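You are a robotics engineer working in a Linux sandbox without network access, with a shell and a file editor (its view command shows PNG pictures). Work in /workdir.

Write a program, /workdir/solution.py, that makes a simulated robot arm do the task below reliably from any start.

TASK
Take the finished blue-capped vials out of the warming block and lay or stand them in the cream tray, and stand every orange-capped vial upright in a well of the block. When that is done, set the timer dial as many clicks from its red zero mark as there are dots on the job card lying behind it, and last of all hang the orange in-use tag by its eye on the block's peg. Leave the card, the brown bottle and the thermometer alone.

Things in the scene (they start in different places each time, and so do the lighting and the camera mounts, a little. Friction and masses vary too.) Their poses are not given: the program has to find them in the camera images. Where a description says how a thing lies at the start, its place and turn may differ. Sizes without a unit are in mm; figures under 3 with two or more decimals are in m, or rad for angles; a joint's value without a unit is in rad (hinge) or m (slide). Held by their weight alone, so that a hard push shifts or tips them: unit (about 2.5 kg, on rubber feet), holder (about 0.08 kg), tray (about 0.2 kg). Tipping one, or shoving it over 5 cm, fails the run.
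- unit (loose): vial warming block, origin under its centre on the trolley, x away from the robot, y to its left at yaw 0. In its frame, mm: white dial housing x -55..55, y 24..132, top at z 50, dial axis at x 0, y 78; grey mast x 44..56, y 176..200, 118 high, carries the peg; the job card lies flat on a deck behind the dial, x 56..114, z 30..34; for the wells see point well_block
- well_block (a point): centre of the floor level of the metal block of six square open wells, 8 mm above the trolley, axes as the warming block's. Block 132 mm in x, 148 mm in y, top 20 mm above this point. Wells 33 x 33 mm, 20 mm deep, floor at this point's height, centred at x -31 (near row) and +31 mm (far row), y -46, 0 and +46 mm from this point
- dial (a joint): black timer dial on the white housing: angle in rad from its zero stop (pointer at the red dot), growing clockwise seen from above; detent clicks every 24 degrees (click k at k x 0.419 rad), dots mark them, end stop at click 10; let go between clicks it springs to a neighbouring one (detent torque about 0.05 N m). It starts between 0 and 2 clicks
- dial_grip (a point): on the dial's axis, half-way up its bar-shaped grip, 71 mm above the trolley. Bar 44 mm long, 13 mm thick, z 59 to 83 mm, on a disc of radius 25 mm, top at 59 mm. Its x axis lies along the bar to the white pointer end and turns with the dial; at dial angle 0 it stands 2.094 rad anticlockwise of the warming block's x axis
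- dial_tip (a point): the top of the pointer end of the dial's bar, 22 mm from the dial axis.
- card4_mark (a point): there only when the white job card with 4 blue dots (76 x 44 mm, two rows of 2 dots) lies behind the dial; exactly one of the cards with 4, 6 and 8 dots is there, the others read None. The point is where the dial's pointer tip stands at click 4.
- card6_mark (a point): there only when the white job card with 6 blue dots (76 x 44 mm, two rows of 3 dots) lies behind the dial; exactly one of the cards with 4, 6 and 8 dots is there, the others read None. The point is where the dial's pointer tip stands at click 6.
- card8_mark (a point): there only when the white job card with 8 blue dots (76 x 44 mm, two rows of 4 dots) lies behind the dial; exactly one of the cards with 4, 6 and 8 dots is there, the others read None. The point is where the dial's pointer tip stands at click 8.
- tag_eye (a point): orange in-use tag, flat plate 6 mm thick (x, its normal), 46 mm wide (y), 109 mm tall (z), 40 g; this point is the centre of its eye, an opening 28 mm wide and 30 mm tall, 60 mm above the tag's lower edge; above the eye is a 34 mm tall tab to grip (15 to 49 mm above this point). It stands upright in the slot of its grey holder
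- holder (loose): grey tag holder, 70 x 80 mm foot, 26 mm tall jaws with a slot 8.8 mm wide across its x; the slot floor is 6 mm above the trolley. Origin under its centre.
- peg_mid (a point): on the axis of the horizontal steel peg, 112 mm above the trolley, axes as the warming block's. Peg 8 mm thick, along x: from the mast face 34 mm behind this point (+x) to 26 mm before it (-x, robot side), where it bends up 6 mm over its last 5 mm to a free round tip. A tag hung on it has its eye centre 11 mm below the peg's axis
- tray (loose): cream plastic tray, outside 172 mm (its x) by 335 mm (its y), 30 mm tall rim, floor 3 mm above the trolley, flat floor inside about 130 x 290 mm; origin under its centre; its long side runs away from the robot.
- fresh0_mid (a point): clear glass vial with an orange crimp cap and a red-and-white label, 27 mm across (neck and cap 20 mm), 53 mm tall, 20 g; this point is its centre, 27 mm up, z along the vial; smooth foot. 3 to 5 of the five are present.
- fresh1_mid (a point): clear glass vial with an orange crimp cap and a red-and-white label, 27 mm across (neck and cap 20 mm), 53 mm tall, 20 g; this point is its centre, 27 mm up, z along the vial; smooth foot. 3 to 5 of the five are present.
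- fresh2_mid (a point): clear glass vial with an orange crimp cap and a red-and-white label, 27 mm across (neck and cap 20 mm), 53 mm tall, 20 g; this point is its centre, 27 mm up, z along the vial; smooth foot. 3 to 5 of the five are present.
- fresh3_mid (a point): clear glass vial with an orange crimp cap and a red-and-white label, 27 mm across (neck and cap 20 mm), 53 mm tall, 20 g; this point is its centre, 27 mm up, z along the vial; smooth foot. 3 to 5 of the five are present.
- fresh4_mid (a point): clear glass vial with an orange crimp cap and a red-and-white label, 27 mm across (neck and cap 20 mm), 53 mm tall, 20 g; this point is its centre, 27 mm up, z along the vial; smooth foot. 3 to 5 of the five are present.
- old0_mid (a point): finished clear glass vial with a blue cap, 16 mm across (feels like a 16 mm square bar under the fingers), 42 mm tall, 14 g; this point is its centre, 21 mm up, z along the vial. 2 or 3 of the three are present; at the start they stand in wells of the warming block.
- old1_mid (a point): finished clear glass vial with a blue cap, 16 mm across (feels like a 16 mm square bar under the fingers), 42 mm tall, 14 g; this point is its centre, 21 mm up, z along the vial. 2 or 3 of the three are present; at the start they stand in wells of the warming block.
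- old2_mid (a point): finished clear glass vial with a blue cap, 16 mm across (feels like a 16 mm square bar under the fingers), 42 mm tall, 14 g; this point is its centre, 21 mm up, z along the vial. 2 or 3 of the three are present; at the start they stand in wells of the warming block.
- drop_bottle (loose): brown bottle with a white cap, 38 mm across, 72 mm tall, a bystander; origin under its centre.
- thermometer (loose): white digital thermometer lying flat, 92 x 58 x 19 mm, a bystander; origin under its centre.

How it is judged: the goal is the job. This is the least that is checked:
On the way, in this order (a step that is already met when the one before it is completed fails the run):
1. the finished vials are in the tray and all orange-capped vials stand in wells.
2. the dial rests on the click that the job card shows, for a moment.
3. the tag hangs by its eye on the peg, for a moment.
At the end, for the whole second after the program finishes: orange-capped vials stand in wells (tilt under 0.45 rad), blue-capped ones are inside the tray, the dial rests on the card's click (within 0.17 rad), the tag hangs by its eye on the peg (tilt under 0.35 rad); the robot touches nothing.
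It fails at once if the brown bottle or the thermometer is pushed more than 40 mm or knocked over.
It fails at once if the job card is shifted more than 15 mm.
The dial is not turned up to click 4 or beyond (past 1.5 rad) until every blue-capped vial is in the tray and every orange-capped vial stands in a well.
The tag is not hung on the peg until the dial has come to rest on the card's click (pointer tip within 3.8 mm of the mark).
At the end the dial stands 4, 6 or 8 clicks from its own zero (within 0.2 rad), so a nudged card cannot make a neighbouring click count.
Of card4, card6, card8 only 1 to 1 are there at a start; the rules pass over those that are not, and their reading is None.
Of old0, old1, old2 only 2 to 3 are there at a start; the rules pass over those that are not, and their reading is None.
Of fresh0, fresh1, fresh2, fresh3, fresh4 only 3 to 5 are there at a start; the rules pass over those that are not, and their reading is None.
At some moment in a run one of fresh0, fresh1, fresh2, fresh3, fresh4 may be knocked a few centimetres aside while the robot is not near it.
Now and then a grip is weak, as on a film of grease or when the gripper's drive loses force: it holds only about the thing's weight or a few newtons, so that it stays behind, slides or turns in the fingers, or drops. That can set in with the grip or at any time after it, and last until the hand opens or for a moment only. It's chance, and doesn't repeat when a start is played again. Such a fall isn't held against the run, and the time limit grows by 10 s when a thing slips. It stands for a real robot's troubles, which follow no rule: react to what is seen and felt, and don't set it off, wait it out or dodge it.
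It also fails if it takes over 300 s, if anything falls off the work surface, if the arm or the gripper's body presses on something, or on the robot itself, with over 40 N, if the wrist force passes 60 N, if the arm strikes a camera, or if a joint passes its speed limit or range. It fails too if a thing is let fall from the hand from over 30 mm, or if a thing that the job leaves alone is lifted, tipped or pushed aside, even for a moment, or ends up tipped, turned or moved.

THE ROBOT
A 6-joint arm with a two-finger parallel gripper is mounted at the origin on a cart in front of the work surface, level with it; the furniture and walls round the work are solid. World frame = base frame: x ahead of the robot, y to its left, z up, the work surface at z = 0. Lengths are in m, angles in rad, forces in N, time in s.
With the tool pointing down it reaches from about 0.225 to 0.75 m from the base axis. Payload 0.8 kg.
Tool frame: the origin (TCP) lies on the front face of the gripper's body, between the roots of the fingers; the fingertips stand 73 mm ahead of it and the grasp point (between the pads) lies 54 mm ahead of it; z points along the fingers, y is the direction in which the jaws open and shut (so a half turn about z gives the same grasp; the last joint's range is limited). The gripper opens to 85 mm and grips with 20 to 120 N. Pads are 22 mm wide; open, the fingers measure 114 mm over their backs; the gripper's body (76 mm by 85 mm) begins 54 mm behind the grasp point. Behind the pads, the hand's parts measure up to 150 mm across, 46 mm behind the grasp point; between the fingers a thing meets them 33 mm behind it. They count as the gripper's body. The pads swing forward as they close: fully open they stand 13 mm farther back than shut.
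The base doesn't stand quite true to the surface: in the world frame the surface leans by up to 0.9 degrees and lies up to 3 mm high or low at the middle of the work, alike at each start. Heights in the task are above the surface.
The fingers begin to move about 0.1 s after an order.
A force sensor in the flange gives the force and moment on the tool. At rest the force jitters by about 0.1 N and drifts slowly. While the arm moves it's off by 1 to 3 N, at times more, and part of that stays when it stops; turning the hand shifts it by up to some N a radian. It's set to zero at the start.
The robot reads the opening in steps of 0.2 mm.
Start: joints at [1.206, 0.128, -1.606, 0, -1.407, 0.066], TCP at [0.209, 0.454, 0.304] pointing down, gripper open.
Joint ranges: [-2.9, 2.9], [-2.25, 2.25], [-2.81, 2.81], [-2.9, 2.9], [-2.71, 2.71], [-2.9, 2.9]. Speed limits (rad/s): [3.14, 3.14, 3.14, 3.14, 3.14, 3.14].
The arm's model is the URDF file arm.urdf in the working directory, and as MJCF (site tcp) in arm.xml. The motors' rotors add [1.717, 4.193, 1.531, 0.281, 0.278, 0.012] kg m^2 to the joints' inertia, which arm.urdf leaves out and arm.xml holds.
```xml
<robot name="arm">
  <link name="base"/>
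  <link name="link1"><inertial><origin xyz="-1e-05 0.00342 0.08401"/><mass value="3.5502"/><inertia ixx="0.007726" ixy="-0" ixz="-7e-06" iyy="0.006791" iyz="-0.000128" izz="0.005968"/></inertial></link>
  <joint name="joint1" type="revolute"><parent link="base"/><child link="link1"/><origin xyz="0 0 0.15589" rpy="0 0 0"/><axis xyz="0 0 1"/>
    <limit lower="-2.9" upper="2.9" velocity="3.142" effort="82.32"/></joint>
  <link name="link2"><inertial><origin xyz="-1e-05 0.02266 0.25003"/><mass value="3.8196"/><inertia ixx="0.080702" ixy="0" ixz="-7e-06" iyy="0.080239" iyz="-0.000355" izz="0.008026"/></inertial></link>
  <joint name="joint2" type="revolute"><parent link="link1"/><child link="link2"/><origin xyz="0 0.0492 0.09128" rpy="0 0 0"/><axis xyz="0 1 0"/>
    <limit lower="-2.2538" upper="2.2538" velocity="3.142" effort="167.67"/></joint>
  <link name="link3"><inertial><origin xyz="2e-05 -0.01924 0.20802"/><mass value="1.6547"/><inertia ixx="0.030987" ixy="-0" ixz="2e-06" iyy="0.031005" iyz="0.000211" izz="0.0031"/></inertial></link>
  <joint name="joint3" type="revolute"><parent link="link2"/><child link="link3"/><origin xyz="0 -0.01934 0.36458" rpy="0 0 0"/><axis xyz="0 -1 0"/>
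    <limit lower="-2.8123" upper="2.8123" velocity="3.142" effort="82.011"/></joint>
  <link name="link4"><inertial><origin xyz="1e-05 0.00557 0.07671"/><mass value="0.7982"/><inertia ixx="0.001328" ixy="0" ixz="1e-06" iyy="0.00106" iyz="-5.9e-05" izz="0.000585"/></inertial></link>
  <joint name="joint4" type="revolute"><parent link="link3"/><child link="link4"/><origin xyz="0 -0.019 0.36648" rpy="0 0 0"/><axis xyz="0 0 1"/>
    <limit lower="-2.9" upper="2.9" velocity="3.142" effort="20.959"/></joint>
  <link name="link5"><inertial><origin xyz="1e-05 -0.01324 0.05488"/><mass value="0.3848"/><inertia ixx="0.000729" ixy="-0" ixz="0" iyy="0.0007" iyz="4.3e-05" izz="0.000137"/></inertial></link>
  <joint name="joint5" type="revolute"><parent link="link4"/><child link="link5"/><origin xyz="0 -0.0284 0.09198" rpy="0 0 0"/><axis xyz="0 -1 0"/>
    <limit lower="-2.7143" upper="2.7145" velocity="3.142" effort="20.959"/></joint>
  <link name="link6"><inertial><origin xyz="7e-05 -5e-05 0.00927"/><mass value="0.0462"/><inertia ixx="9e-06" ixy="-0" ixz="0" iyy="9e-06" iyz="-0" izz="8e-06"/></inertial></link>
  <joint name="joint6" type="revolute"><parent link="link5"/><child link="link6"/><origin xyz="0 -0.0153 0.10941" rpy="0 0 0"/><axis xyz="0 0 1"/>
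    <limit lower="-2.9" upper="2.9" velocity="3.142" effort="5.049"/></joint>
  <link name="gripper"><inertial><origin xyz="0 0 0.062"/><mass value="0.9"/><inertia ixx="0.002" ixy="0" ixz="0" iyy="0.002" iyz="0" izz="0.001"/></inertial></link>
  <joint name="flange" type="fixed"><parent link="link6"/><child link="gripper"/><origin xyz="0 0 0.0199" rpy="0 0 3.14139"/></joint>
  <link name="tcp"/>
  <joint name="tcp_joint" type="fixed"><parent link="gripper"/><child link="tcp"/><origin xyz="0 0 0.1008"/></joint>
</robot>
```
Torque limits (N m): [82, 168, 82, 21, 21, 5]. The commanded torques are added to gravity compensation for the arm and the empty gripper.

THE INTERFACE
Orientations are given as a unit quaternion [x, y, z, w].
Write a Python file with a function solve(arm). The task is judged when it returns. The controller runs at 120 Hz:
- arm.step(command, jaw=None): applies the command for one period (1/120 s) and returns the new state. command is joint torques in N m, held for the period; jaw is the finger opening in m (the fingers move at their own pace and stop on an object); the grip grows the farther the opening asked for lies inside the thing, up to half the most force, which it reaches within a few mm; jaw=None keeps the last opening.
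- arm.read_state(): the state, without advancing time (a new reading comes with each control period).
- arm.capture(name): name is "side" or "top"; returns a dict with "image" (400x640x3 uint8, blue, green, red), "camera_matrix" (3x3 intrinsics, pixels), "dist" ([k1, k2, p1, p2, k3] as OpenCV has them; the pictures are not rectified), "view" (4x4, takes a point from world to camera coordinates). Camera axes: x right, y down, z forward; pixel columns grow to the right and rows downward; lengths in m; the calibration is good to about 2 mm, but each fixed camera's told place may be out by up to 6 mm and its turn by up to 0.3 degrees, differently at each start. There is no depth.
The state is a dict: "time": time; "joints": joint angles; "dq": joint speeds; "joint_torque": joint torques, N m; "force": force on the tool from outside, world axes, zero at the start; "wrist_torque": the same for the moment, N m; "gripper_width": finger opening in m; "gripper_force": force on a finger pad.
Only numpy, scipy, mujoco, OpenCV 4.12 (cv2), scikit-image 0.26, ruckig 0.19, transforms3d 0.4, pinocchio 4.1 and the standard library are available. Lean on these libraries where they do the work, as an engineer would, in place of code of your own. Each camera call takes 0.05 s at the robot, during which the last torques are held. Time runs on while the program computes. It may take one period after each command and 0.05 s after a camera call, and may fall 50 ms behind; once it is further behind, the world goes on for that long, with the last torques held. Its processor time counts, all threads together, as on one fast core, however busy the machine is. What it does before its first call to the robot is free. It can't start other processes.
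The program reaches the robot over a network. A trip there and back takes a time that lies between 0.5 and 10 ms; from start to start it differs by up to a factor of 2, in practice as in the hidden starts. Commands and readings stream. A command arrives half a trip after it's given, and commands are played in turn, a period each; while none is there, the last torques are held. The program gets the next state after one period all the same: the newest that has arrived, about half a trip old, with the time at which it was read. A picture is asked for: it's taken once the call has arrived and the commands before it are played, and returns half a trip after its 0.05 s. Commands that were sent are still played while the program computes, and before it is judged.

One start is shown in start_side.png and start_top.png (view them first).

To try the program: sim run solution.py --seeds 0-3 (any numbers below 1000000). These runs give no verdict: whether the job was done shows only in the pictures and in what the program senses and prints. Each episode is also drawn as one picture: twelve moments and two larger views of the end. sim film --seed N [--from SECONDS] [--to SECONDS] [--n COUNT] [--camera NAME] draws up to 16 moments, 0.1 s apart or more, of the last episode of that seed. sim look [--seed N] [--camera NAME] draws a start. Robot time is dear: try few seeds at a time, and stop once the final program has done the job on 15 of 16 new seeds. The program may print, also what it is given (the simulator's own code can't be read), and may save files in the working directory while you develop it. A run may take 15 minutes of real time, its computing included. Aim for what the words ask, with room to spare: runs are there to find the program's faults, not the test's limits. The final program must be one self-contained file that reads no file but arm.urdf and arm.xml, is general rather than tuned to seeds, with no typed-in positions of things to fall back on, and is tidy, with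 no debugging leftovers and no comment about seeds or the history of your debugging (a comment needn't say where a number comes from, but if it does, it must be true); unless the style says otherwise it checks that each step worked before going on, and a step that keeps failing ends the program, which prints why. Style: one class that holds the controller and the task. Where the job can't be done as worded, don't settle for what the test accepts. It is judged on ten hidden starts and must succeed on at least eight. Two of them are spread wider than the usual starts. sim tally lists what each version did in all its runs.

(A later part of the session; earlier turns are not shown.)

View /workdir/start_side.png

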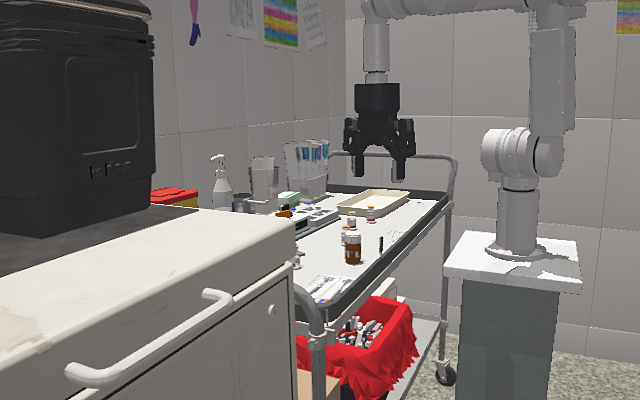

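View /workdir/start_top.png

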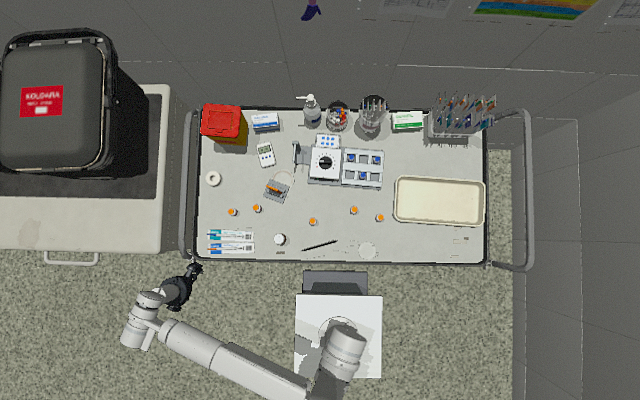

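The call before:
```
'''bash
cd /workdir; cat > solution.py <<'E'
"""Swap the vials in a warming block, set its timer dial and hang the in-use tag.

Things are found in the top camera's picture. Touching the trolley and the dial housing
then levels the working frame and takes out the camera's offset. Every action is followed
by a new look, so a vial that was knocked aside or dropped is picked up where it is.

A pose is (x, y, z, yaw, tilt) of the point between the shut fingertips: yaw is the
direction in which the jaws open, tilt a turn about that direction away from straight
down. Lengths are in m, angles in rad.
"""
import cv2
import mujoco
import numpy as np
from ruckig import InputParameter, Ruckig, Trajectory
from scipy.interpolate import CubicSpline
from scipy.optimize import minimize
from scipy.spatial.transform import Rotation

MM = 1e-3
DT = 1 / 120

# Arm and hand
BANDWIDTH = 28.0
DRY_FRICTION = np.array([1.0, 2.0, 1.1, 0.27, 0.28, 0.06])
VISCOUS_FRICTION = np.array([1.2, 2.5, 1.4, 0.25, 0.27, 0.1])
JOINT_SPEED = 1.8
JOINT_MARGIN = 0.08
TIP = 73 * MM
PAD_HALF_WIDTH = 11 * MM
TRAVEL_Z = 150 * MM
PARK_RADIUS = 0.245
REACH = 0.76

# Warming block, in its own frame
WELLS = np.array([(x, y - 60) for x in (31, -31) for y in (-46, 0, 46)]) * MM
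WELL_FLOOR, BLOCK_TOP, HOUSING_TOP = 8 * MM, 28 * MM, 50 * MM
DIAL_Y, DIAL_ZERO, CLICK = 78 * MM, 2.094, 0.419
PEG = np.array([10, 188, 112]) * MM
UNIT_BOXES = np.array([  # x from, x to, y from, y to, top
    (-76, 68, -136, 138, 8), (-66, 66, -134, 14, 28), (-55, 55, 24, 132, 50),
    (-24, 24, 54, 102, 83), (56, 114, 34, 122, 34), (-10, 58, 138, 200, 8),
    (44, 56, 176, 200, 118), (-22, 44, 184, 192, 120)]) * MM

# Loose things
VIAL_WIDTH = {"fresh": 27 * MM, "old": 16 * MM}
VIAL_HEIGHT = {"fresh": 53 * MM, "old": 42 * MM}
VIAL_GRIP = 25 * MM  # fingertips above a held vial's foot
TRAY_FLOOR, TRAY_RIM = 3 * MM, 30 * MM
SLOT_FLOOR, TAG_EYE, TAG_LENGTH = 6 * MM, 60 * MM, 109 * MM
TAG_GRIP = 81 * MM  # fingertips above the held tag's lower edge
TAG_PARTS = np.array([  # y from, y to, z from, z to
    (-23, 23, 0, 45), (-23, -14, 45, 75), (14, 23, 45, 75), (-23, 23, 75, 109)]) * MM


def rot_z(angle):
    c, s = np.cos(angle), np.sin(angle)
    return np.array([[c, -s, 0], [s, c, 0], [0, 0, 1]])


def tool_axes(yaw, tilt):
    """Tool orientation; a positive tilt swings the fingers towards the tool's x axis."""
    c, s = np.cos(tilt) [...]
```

View /tmp/a.png

```text
[ 0.2087  0.4545  0.2312 -0.4306  0.    ] 9.183004647095316e-05 [[ 0.      0.     -0.0002]
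 [ 0.     -0.     -0.0006]
 [-0.0006  0.     -0.    ]]
0 0.37 [0.613  0.0028 0.0278] [ 0.5131 -0.3601 -0.0231] [0.3648 0.26  ] (array([0.507 , 0.3502, 0.0482]), np.float64(0.1613487127608915)) 8 0 0.1 [('f', None, 291), ('f', None, 292), ('f', None, 269), ('o', 2, 219), ('o', 0, 227), ('o', 4, 237)]
1 0.36 [0.619  0.0014 0.0852] [ 0.5645 -0.3449  0.0513] [0.3209 0.268 ] (array([ 0.5409,  0.2934, -0.413 ]), np.float64(0.12740505571304558)) 6 2 2.1 [('f', None, 492), ('f', None, 270), ('f', None, 287), ('f', None, 283), ('o', 2, 235), ('o', 0, 227)]
2 0.35 [ 0.6207  0.0073 -0.0214] [ 0.5693 -0.3066 -0.0056] [0.3448 0.246 ] (array([0.5587, 0.2495, 0.5445]), np.float64(0.16438429985698955)) 8 1 0.8 [('f', None, 281), ('f', None, 267), ('f', None, 304), ('o', 0, 222), ('o', 2, 256), ('o', 4, 224)]
3 0.33 [ 0.5747 -0.0358  0.0366] [ 0.513  -0.3589  0.0224] [0.3488 0.254 ] (array([ 0.5333,  0.379 , -0.2962]), np.float64(0.2525525930935126)) 8 2 1.9 [('f', None, 451), ('f', None, 274), ('f', None, 273), ('f', None, 265), ('f', None, 274), ('o', 2, 217), ('o', 4, 207)]
4 0.3 [ 0.5741 -0.0199 -0.028 ] [ 0.518  -0.3465  0.0114] [0.2969 0.486 ] (array([ 0.5589,  0.299 , -0.629 ]), np.float64(0.14017545396621295)) 8 2 1.9 [('f', None, 360), ('f', None, 286), ('f', None, 254), ('f', None, 251), ('f', None, 277), ('o', 2, 247), ('o', 4, 239)]
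5 0.26 [ 0.6155 -0.0193 -0.0096] [ 0.5813 -0.3518 -0.0167] [0.3448 0.274 ] (array([0.5492, 0.3628, 0.022 ]), np.float64(0.2924360904300416)) 8 2 2.1 [('f', None, 289), ('f', None, 283), ('f', None, 269), ('f', None, 263), ('f', None, 249), ('o', 2, 232), ('o', 4, 229)]
6 the tag is not to be seen
7 0.26 [ 0.6318 -0.0174  0.0481] [ 0.5166 -0.3523 -0.0309] [0.3009 0.486 ] (array([ 0.5224,  0.2928, -0.2648]), np.float64(0.2530842962136686)) 4 0 0.1 [('f', None, 483), ('f', None, 290), ('f', None, 277), ('f', None, 267), ('o', 0, 255), ('o', 4, 233)]
8 0.27 [0.6074 0.0197 0.1073] [ 0.5505 -0.3529  0.0652] [0.3528 0.268 ] (array([ 0.5565,  0.3631, -0.5671]), np.float64(0.15167668499852474)) 6 1 1.0 [('f', None, 368), ('f', None, 285), ('f', None, 278), ('f', None, 269), ('o', 0, 212), ('o', 2, 217), ('o', 4, 233)]
9 0.26 [ 0.6081  0.027  -0.1386] [ 0.5699 -0.3164 -0.0395] [0.3608 0.214 ] (array([ 0.5451,  0.2863, -0.2954]), np.float64(0.22611470979353987)) 4 2 2.1 [('f', None, 269), ('f', None, 272), ('f', None, 273), ('o', 2, 267), ('o', 0, 259), ('o', 4, 246)]
10 0.24 [ 0.6044  0.0265 -0.1085] [ 0.5148 -0.3333 -0.0563] [0.3528 0.258 ] (array([ 0.5601,  0.3826, -0.1365]), np.float64(0.27969542794810415)) 8 1 1.1 [('f', None, 246), ('f', None, 264), ('f', None, 263), ('o', 2, 202), ('o', 0, 182), ('o', 4, 181)]
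11 0.26 [ 0.5866 -0.0235 -0.0587] [ 0.4917 -0.3644  0.0075] [0.3169 0.246 ] (array([ 0.5428,  0.3103, -0.1984]), np.float64(0.12644111295304902)) 8 2 2.1 [('f', None, 266), ('f', None, 265), ('f', None, 276), ('f', None, 264), ('f', None, 269), ('o', 2, 237), ('o', 0, 244), ('o', 4, 232)]
12 0.26 [ 0.5985 -0.0166  0.0401] [ 0.5497 -0.3466 -0.0596] [ 0.3009 -0.478 ] (array([0.5136, 0.3359, 0.0203]), np.float64(0.11031104732156569)) 6 2 1.8 [('f', None, 276), ('f', None, 263), ('f', None, 265), ('f', None, 252), ('o', 0, 235), ('o', 2, 243)]
13 0.25 [ 0.5981 -0.0095 -0.0833] [ 0.5423 -0.3679 -0.0133] [0.3568 0.236 ] (array([ 0.566 ,  0.3344, -0.2209]), np.float64(0.31582234942397724)) 4 1 1.0 [('f', None, 558), ('f', None, 254), ('f', None, 262), ('f', None, 248), ('o', 2, 191), ('o', 0, 204)]
14 0.29 [0.6056 0.0007 0.0168] [ 0.5715 -0.3425 -0.0062] [0.3308 0.222 ] (array([ 0.5438,  0.325 , -0.4233]), np.float64(0.0970888188686593)) 8 2 2.1 [('f', None, 560), ('f', None, 289), ('f', None, 307), ('f', None, 269), ('o', 0, 238), ('o', 2, 210), ('o', 4, 231)]
15 the tag is not to be seen
16 0.27 [ 0.5599  0.01   -0.0658] [ 0.4856 -0.3538 -0.0177] [0.3169 0.23  ] (array([ 0.5586,  0.342 , -0.4205]), np.float64(0.2391323013004484)) 6 2 2.0 [('f', None, 489), ('f', None, 277), ('f', None, 279), ('f', None, 262), ('f', None, 264), ('o', 2, 231), ('o', 0, 237), ('o', 4, 259)]
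17 the tag is not to be seen
18 0.29 [0.6188 0.0188 0.0509] [ 0.5519 -0.3582 -0.0646] [0.3448 0.266 ] (array([ 0.5654,  0.3513, -0.176 ]), np.float64(0.1325949689515299)) 6 1 1.1 [('f', None, 294), ('f', None, 302), ('f', None, 270), ('f', None, 257), ('o', 0, 226), ('o', 2, 238), ('o', 4, 235)]
19 the tag is not to be seen
20 the tray is not to be seen
21 the tag is not to be seen
22 0.27 [ 0.6219 -0.0189  0.0553] [ 0.5666 -0.3465  0.0553] [0.3388 0.224 ] (array([ 0.5171,  0.2394, -0.0098]), np.float64(0.14388155367466143)) 6 2 2.0 [('f', None, 277), ('f', None, 259), ('f', None, 240), ('o', 2, 251), ('o', 0, 249), ('o', 4, 236)]
23 0.33 [ 0.5922 -0.0248 -0.1279] [ 0.5503 -0.3716 -0.0067] [0.3348 0.26  ] (array([0.4659, 0.3507, 0.4876]), np.float64(0.11368531084022915)) 8 1 1.2 [('f', None, 285), ('f', None, 282), ('f', None, 295), ('f', None, 308), ('f', None, 298), ('o', 2, 218), ('o', 0, 221)]
```

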